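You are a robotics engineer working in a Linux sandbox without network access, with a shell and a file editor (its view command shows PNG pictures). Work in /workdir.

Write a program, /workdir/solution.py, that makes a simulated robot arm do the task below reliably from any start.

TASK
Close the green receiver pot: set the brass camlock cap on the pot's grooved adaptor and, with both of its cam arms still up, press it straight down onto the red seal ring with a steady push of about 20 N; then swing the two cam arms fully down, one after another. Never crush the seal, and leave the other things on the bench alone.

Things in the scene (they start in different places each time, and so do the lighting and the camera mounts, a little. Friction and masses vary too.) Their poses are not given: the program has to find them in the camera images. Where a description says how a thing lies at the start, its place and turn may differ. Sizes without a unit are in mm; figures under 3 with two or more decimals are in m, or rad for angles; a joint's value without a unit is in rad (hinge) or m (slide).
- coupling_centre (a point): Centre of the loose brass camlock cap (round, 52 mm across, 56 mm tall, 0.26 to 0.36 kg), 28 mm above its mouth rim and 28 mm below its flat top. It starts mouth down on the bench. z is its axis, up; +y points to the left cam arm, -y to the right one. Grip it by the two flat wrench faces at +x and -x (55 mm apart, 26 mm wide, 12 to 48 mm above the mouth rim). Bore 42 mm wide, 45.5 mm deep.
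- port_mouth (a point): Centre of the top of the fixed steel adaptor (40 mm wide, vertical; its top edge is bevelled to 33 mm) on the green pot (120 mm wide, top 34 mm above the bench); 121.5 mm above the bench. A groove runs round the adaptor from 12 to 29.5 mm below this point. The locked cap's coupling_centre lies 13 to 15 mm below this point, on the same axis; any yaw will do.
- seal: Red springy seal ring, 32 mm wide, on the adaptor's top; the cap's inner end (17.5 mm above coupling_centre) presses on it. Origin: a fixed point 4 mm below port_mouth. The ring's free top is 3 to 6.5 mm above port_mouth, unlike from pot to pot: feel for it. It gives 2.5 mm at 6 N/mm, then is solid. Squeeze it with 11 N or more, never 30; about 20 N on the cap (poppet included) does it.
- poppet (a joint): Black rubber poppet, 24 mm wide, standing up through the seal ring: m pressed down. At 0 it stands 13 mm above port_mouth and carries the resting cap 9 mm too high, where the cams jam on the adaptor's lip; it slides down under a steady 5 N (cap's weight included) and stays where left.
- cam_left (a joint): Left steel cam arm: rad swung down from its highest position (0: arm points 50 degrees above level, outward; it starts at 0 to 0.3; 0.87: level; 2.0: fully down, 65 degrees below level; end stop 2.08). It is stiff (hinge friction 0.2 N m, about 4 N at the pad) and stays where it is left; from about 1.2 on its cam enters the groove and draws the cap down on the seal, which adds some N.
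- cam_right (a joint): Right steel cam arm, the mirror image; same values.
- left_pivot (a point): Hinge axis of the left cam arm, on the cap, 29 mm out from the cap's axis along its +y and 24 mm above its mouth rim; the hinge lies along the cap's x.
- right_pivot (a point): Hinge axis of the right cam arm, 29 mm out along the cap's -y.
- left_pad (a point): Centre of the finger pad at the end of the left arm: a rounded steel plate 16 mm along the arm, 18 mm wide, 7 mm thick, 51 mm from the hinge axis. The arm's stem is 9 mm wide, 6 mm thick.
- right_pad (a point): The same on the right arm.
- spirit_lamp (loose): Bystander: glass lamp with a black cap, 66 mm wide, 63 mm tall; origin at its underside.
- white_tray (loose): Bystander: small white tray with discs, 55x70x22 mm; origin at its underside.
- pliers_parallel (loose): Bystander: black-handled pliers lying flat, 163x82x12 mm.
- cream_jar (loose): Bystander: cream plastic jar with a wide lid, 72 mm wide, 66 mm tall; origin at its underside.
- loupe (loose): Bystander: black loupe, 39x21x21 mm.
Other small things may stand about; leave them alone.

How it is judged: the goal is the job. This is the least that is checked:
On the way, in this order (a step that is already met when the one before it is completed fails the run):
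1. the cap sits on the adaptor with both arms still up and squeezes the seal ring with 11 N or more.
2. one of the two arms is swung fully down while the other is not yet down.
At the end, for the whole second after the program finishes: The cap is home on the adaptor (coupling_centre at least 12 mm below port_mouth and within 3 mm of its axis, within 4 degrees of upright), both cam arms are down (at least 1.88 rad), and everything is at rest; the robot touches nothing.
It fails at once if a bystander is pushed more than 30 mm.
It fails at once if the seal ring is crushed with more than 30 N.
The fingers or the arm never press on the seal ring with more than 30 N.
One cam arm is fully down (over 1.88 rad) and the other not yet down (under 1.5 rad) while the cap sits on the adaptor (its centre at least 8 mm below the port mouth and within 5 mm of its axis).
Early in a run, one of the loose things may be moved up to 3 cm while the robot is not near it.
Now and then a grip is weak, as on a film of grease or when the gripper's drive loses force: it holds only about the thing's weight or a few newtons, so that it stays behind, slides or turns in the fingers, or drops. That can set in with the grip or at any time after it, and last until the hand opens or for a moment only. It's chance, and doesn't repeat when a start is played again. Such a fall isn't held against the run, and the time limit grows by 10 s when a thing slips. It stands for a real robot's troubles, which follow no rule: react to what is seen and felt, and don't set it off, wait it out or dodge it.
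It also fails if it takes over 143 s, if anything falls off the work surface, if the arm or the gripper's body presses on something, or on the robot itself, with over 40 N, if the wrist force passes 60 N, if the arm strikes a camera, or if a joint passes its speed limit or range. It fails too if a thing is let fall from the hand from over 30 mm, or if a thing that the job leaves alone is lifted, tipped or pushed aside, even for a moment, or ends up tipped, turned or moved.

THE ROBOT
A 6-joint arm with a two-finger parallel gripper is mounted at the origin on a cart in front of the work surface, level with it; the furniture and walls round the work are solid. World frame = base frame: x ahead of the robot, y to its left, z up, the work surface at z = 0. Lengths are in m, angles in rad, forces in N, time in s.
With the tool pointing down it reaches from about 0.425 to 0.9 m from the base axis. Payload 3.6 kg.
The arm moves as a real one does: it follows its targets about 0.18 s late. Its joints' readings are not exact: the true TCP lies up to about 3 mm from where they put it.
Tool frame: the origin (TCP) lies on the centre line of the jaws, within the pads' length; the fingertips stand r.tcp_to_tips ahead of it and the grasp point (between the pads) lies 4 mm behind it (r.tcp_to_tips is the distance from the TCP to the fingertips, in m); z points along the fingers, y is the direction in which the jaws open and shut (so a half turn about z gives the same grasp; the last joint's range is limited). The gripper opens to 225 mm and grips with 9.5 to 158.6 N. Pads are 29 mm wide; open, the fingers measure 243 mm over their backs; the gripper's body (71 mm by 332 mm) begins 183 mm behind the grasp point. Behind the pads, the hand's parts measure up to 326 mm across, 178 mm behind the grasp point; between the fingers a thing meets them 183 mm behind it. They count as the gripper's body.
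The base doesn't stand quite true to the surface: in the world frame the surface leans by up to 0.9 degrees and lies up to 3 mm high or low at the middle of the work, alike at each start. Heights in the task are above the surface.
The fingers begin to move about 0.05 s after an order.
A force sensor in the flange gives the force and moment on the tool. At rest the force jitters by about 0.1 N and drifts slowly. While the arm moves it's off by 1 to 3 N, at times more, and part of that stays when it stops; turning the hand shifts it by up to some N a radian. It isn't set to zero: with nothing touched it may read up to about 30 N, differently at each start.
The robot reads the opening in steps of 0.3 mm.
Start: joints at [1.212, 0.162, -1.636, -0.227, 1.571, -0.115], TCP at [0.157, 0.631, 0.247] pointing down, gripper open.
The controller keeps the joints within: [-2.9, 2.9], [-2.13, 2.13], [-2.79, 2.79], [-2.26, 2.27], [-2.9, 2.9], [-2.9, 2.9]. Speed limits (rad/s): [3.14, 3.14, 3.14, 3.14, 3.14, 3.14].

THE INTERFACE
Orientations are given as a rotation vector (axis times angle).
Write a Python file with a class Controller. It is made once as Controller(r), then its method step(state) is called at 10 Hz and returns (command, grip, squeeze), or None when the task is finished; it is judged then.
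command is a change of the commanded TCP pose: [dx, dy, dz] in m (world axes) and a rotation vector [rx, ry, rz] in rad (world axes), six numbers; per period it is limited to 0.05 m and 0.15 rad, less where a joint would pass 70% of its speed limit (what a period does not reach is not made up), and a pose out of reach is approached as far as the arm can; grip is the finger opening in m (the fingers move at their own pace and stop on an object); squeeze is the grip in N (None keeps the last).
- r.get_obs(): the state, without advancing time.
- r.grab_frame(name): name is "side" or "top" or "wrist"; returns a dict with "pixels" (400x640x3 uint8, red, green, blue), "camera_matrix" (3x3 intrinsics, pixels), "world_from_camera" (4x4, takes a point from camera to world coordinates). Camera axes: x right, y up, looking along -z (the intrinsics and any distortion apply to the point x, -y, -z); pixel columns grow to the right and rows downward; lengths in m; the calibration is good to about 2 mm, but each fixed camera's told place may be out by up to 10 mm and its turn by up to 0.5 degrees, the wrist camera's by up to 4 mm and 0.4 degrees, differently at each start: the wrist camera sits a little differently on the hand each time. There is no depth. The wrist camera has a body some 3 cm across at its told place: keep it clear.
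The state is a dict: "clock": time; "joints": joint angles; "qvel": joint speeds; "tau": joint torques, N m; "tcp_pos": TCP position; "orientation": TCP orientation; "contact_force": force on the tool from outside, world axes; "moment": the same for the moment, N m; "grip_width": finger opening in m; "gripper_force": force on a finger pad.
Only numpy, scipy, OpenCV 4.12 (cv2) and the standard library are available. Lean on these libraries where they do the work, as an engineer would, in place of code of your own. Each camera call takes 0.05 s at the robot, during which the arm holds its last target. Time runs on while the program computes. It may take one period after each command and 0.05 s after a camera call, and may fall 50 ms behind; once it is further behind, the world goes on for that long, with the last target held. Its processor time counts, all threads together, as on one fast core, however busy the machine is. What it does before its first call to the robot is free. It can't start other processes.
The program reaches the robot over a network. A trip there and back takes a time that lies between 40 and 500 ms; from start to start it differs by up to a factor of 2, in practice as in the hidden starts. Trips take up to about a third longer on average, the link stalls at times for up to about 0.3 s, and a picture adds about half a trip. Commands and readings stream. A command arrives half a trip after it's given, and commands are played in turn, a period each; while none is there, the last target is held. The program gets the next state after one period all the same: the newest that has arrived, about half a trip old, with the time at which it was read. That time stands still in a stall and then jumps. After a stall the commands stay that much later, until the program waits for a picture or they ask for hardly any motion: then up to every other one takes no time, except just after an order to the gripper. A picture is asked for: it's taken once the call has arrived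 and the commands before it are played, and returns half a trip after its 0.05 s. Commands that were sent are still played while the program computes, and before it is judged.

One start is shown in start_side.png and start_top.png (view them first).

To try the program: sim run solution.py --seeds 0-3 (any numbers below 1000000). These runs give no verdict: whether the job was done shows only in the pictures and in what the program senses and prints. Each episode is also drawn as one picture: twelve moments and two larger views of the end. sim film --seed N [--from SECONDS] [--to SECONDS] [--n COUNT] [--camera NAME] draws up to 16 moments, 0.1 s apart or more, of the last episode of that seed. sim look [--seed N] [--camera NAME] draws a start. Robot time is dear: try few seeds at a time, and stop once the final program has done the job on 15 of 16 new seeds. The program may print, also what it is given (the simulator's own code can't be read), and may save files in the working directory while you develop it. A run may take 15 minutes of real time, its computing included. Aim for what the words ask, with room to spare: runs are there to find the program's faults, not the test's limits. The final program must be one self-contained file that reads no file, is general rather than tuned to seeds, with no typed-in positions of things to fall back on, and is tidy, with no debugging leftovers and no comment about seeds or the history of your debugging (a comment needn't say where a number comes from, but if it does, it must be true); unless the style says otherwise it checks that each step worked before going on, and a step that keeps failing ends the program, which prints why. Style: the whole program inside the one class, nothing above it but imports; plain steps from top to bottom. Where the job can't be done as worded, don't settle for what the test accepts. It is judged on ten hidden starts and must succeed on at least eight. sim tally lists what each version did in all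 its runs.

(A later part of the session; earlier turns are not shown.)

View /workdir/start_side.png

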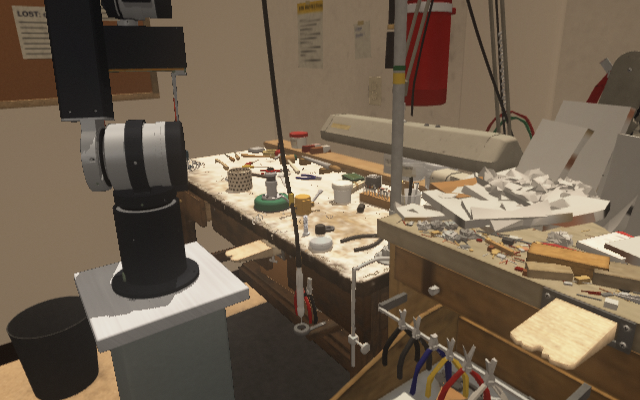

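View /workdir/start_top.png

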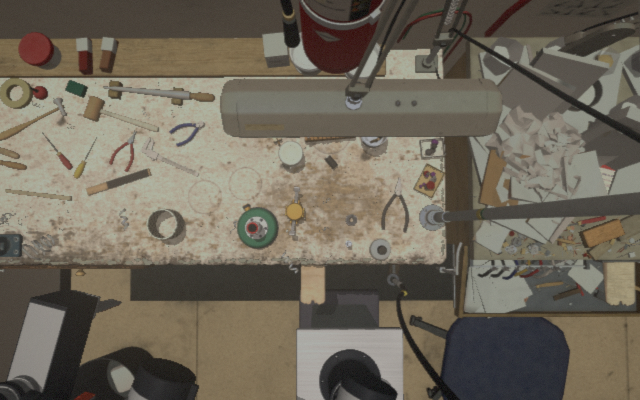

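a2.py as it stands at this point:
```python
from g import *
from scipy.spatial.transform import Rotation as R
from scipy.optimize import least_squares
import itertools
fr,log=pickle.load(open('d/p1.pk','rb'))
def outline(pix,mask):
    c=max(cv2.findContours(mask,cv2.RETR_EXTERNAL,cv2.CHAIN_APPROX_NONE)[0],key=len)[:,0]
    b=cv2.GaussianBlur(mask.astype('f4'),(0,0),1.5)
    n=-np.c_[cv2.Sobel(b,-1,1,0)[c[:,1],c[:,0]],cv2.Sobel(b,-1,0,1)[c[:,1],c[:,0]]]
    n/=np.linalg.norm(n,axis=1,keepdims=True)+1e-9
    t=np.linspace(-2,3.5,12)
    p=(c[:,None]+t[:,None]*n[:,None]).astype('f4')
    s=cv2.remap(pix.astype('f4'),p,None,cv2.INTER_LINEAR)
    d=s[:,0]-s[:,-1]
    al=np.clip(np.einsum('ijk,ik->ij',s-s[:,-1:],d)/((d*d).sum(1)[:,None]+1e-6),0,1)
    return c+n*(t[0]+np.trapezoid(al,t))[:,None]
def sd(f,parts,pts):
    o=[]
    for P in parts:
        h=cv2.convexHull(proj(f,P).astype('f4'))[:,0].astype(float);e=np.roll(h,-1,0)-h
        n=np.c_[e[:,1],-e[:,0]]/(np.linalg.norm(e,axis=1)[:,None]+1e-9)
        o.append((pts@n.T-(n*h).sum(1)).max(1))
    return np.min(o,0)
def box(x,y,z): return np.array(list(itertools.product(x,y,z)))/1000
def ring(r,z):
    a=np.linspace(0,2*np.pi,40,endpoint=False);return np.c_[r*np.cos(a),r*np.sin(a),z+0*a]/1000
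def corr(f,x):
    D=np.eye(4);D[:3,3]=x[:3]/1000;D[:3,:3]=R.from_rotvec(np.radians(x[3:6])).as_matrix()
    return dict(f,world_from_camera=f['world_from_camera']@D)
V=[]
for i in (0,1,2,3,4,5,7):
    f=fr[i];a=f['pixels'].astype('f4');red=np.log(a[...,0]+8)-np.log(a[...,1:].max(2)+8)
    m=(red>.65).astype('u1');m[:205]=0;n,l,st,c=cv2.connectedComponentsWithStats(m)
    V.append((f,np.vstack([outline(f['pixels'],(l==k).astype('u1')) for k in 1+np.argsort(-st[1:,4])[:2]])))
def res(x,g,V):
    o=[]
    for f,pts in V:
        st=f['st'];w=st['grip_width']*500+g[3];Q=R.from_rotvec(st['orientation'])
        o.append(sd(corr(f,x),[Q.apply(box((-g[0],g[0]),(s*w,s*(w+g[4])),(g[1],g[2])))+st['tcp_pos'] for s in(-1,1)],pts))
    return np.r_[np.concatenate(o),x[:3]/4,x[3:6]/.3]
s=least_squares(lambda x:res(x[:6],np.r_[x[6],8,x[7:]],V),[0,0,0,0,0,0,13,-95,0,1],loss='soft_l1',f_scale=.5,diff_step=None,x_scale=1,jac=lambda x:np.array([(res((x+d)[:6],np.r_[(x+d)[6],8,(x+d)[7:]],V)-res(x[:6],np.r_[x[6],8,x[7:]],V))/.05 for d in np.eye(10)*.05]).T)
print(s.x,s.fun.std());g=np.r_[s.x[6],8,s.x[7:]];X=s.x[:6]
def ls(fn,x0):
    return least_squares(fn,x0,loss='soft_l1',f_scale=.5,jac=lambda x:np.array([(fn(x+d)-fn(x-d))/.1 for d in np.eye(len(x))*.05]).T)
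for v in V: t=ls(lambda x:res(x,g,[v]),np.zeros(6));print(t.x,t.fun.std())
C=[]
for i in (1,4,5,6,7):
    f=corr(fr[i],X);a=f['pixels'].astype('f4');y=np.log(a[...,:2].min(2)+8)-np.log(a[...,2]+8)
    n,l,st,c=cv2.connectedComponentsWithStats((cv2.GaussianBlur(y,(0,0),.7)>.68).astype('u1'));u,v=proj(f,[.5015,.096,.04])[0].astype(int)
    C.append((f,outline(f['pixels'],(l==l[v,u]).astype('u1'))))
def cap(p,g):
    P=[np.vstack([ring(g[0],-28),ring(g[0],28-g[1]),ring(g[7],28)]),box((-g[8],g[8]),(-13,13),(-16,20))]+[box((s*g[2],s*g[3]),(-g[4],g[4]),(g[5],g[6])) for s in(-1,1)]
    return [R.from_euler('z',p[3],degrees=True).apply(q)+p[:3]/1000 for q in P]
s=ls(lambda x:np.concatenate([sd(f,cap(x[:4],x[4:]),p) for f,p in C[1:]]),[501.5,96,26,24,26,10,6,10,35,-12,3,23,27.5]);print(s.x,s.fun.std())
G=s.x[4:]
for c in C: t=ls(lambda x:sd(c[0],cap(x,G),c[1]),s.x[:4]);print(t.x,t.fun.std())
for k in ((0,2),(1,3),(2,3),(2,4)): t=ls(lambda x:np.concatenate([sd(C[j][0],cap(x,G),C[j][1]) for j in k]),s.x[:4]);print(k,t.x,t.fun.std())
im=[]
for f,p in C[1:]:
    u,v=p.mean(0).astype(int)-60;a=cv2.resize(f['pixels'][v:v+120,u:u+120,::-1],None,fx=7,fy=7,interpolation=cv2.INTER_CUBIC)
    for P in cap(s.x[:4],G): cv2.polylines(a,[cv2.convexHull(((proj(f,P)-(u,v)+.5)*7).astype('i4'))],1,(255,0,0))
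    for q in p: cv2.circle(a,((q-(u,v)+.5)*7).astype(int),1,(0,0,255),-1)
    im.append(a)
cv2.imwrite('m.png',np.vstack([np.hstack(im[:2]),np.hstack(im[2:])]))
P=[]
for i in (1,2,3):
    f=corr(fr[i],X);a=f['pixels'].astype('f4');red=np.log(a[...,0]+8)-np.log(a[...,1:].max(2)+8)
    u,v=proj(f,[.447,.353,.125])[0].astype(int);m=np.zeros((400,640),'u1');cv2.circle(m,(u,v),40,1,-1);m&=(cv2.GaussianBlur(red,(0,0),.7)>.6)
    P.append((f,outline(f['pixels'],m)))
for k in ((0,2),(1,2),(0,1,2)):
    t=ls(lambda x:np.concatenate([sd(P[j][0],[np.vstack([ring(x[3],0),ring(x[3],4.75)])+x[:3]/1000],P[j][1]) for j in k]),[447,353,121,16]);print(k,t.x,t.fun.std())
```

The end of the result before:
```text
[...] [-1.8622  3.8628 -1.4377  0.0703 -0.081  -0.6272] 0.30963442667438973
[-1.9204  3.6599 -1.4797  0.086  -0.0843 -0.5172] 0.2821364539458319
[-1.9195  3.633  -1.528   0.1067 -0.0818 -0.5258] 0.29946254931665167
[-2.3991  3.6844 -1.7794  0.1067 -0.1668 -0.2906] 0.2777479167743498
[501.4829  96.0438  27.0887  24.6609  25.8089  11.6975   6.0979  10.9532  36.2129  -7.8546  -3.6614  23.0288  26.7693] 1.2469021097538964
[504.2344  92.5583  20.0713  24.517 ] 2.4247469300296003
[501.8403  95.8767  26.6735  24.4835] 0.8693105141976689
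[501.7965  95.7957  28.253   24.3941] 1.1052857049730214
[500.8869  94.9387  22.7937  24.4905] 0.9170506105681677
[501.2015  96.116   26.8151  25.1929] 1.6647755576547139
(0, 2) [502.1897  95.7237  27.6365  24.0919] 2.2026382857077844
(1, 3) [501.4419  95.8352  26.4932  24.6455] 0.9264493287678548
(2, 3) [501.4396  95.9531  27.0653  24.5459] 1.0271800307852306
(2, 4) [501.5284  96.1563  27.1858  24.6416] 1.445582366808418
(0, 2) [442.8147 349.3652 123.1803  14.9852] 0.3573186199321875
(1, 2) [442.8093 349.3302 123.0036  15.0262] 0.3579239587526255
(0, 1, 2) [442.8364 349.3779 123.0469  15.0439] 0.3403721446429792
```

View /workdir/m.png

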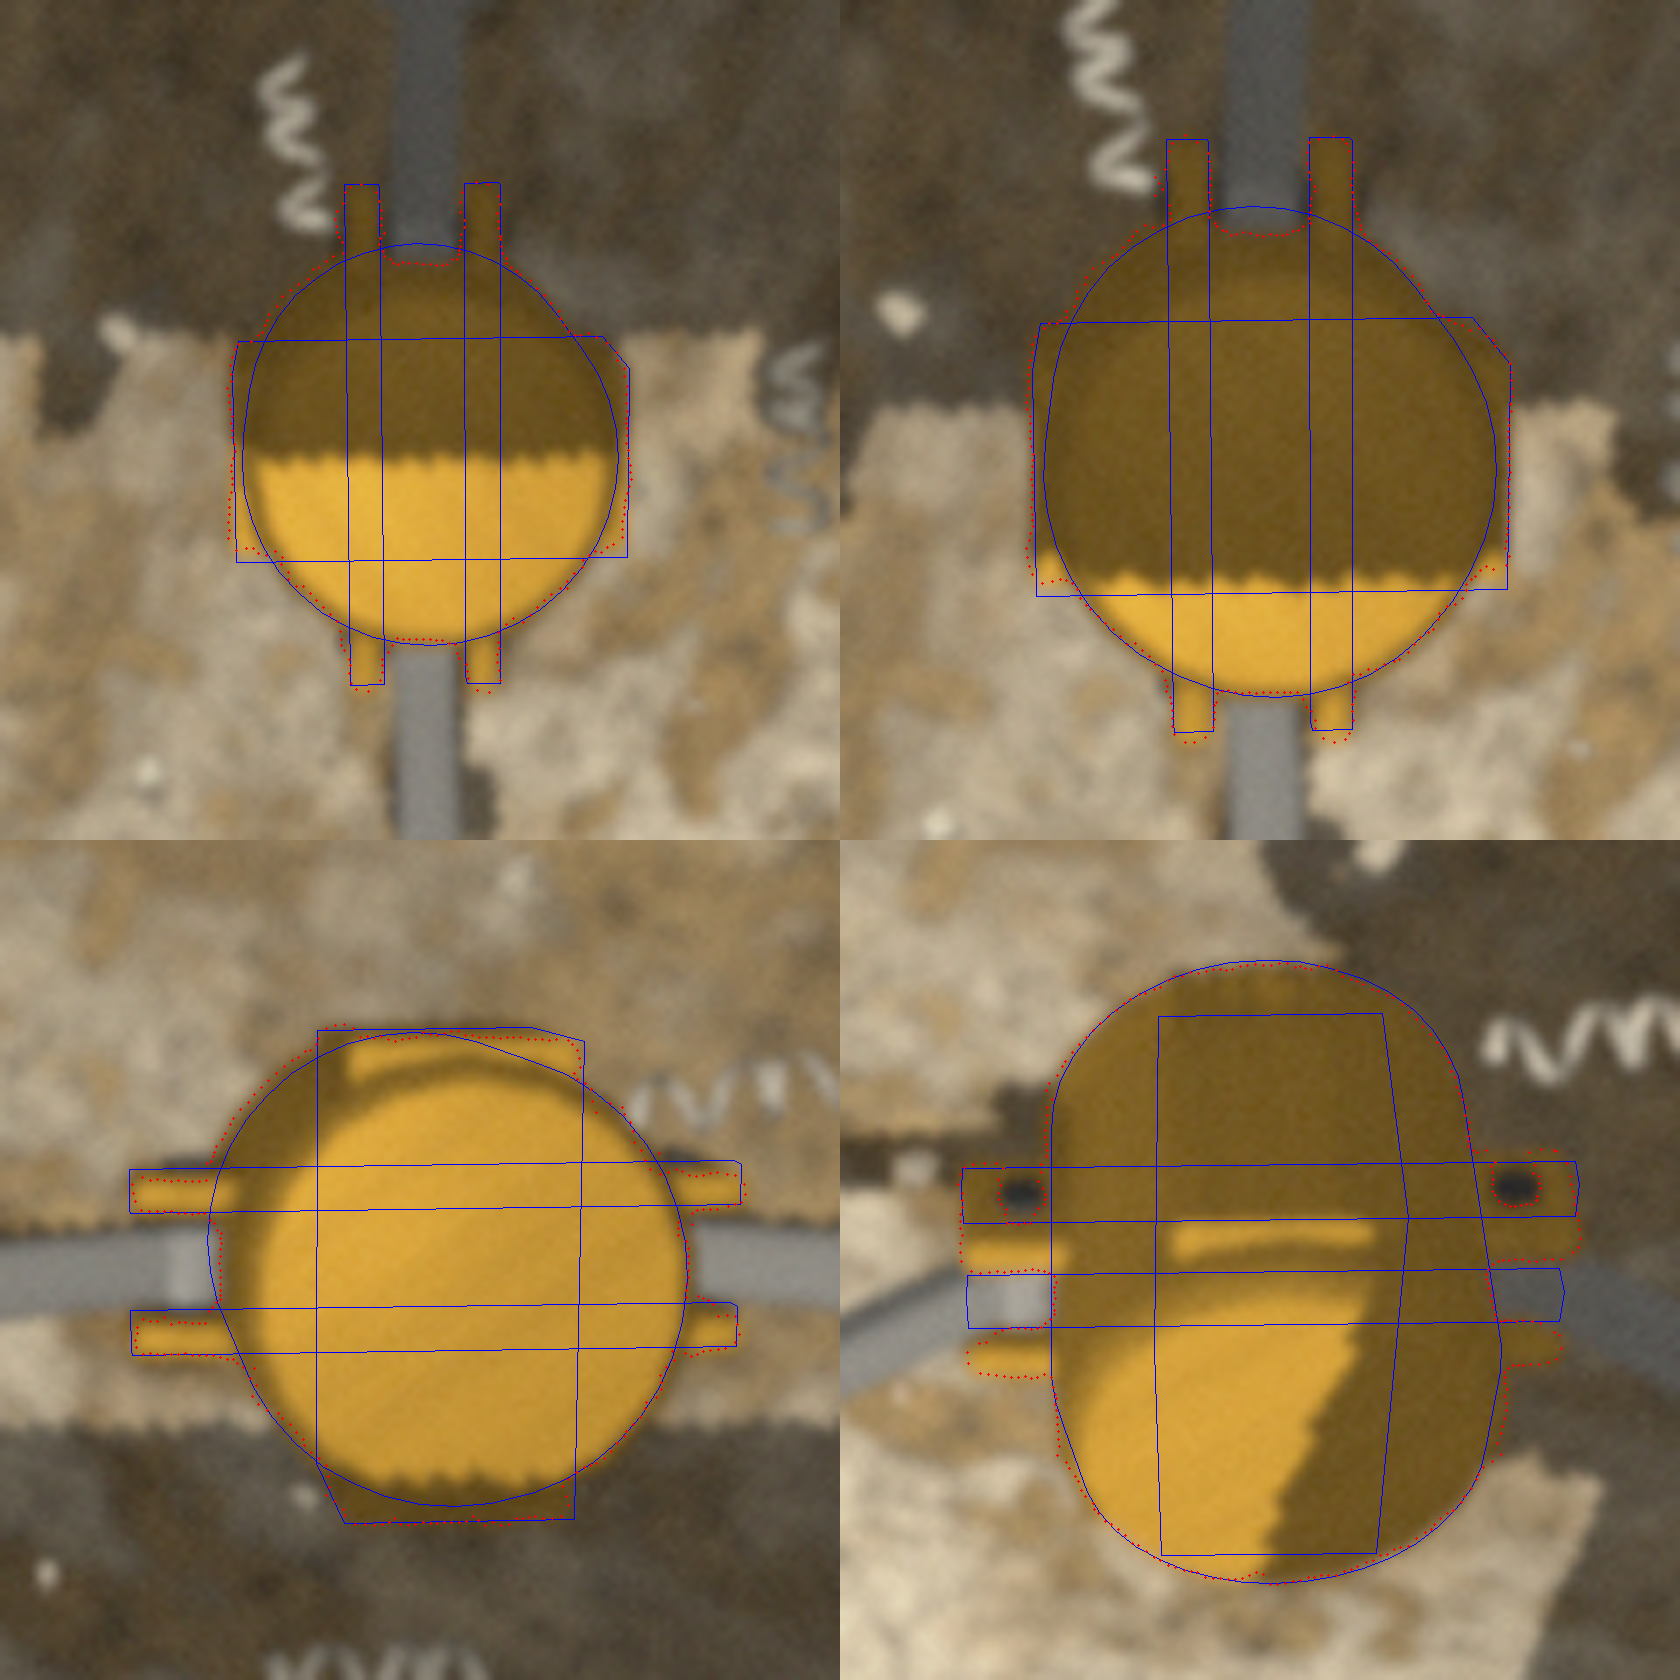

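```bash
cd /workdir; python3 - <<'E'
s=open('a2.py').read()
s=s.replace("np.vstack([ring(g[0],-28),ring(g[0],28-g[1]),ring(g[7],28)]),box((-g[8],g[8]),(-13,13),(-16,20))]","np.vstack([ring(g[0],-28),ring(g[0],28-g[1])]),np.vstack([ring(g[7],0),ring(g[7],28)]),box((-g[8],g[8]),(-13,13),(-16,g[9]))]")
s=s.replace("[501.5,96,26,24,26,10,6,10,35,-12,3,23,27.5]","[501.5,96,27,24.5,26,9,6.5,10,35.5,-10,7,24,27.5,19]")
s=s.replace("C.append((f,outline(f['pixels'],(l==l[v,u]).astype('u1'))))","C.append((f,outline(f['pixels'] if MODE==0 else (y[...,None]*np.ones(3) if MODE==1 else a/(a.sum(2,keepdims=True)+24)),(l==l[v,u]).astype('u1'))))")
s="import sys;MODE=int(sys.argv[1])\n"+s.replace("t.fun.std()","np.median(abs(t.fun))")
open('a2.py','w').write(s)
E
for m in 0 1 2; do python3 a2.py $m | tail -n 13; done
```

View /workdir/m.png

```text
[501.4752  96.042   27.3986  24.4526  25.8435  11.1425   6.0864  10.7211  36.0817  -0.8787  -4.0777  22.7154  27.0783  16.5648] 1.2822401708736815
[504.09    92.523   20.7922  24.9509] 0.7385162642145247
[501.7236  95.9563  25.9626  24.5554] 0.34376464250964034
[501.7124  95.8273  28.3436  24.5266] 0.31783093203699764
[500.8492  95.0779  23.639   24.4409] 0.5449195561153175
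[501.777   96.5704  28.0388  18.9688] 0.5711434201091379
(0, 2) [502.1129  95.7877  27.7438  24.3343] 0.8341444758422748
(1, 3) [501.4244  95.8288  26.5568  24.5041] 0.5309552992455338
(2, 3) [501.4092  95.977   27.3551  24.5473] 0.48180848594432746
(2, 4) [501.5165  96.1493  27.4996  24.3201] 0.5049499335112273
(0, 2) [442.8147 349.3652 123.1803  14.9852] 0.2557530909947161
(1, 2) [442.8093 349.3302 123.0036  15.0262] 0.25422294433738557
(0, 1, 2) [442.8364 349.3779 123.0469  15.0439] 0.23406047781310235
[501.3536  95.9178  27.403   24.7059  25.4282   7.9398   6.1525  10.9614  36.3675  -3.8291  -8.6423  22.0517  26.9419  15.3284] 1.1864478614730511
[503.7574  89.1211  16.1276  24.9692] 0.7404172238499314
[501.4083  96.2967  24.4818  24.4752] 0.27931070542763337
[501.3464  96.1292  26.3404  24.5026] 0.31191082159534744
[501.0636  95.8045  28.1225  24.5848] 0.28423553605323093
[501.8213  96.3357  27.9619  25.6318] 0.7157782518206091
(0, 2) [502.1274  95.5568  28.5594  24.1978] 0.7818125090537222
(1, 3) [501.2997  95.8441  27.9638  24.7017] 0.40792534058584806
(2, 3) [501.2896  95.8432  27.8553  24.6677] 0.37472364044396045
(2, 4) [501.4288  96.0233  27.4138  24.6688] 0.46661507952685355
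(0, 2) [442.8147 349.3652 123.1803  14.9852] 0.2557530909947161
(1, 2) [442.8093 349.3302 123.0036  15.0262] 0.25422294433738557
(0, 1, 2) [442.8364 349.3779 123.0469  15.0439] 0.23406047781310235
[501.6247  96.0224  27.7324  24.6788  25.5098   7.8411   6.0022  10.9049  35.7376  -1.9625   3.6869  22.163   26.8531  17.5355] 1.1203411770335947
[504.1276  91.7331  19.7534  24.3333] 0.5665105486831408
[501.84    95.928   26.3939  24.5455] 0.3030372085305544
[501.7601  95.8112  27.3189  24.5775] 0.30601425428523044
[501.4721  96.3883  28.8861  24.3212] 0.35160167576094636
[501.8696  96.3999  28.2971  25.5925] 0.504188339258576
(0, 2) [502.1773  95.6744  27.253   24.4067] 0.7610419581840873
(1, 3) [501.5739  95.9795  26.9908  24.5105] 0.36630305258597673
(2, 3) [501.5461  95.9662  26.9542  24.5079] 0.34827406621141677
(2, 4) [501.6354  96.0156  27.7987  24.8945] 0.43647925901671414
(0, 2) [442.8147 349.3652 123.1803  14.9852] 0.2557530909947161
(1, 2) [442.8093 349.3302 123.0036  15.0262] 0.25422294433738557
(0, 1, 2) [442.8364 349.3779 123.0469  15.0439] 0.23406047781310235
```

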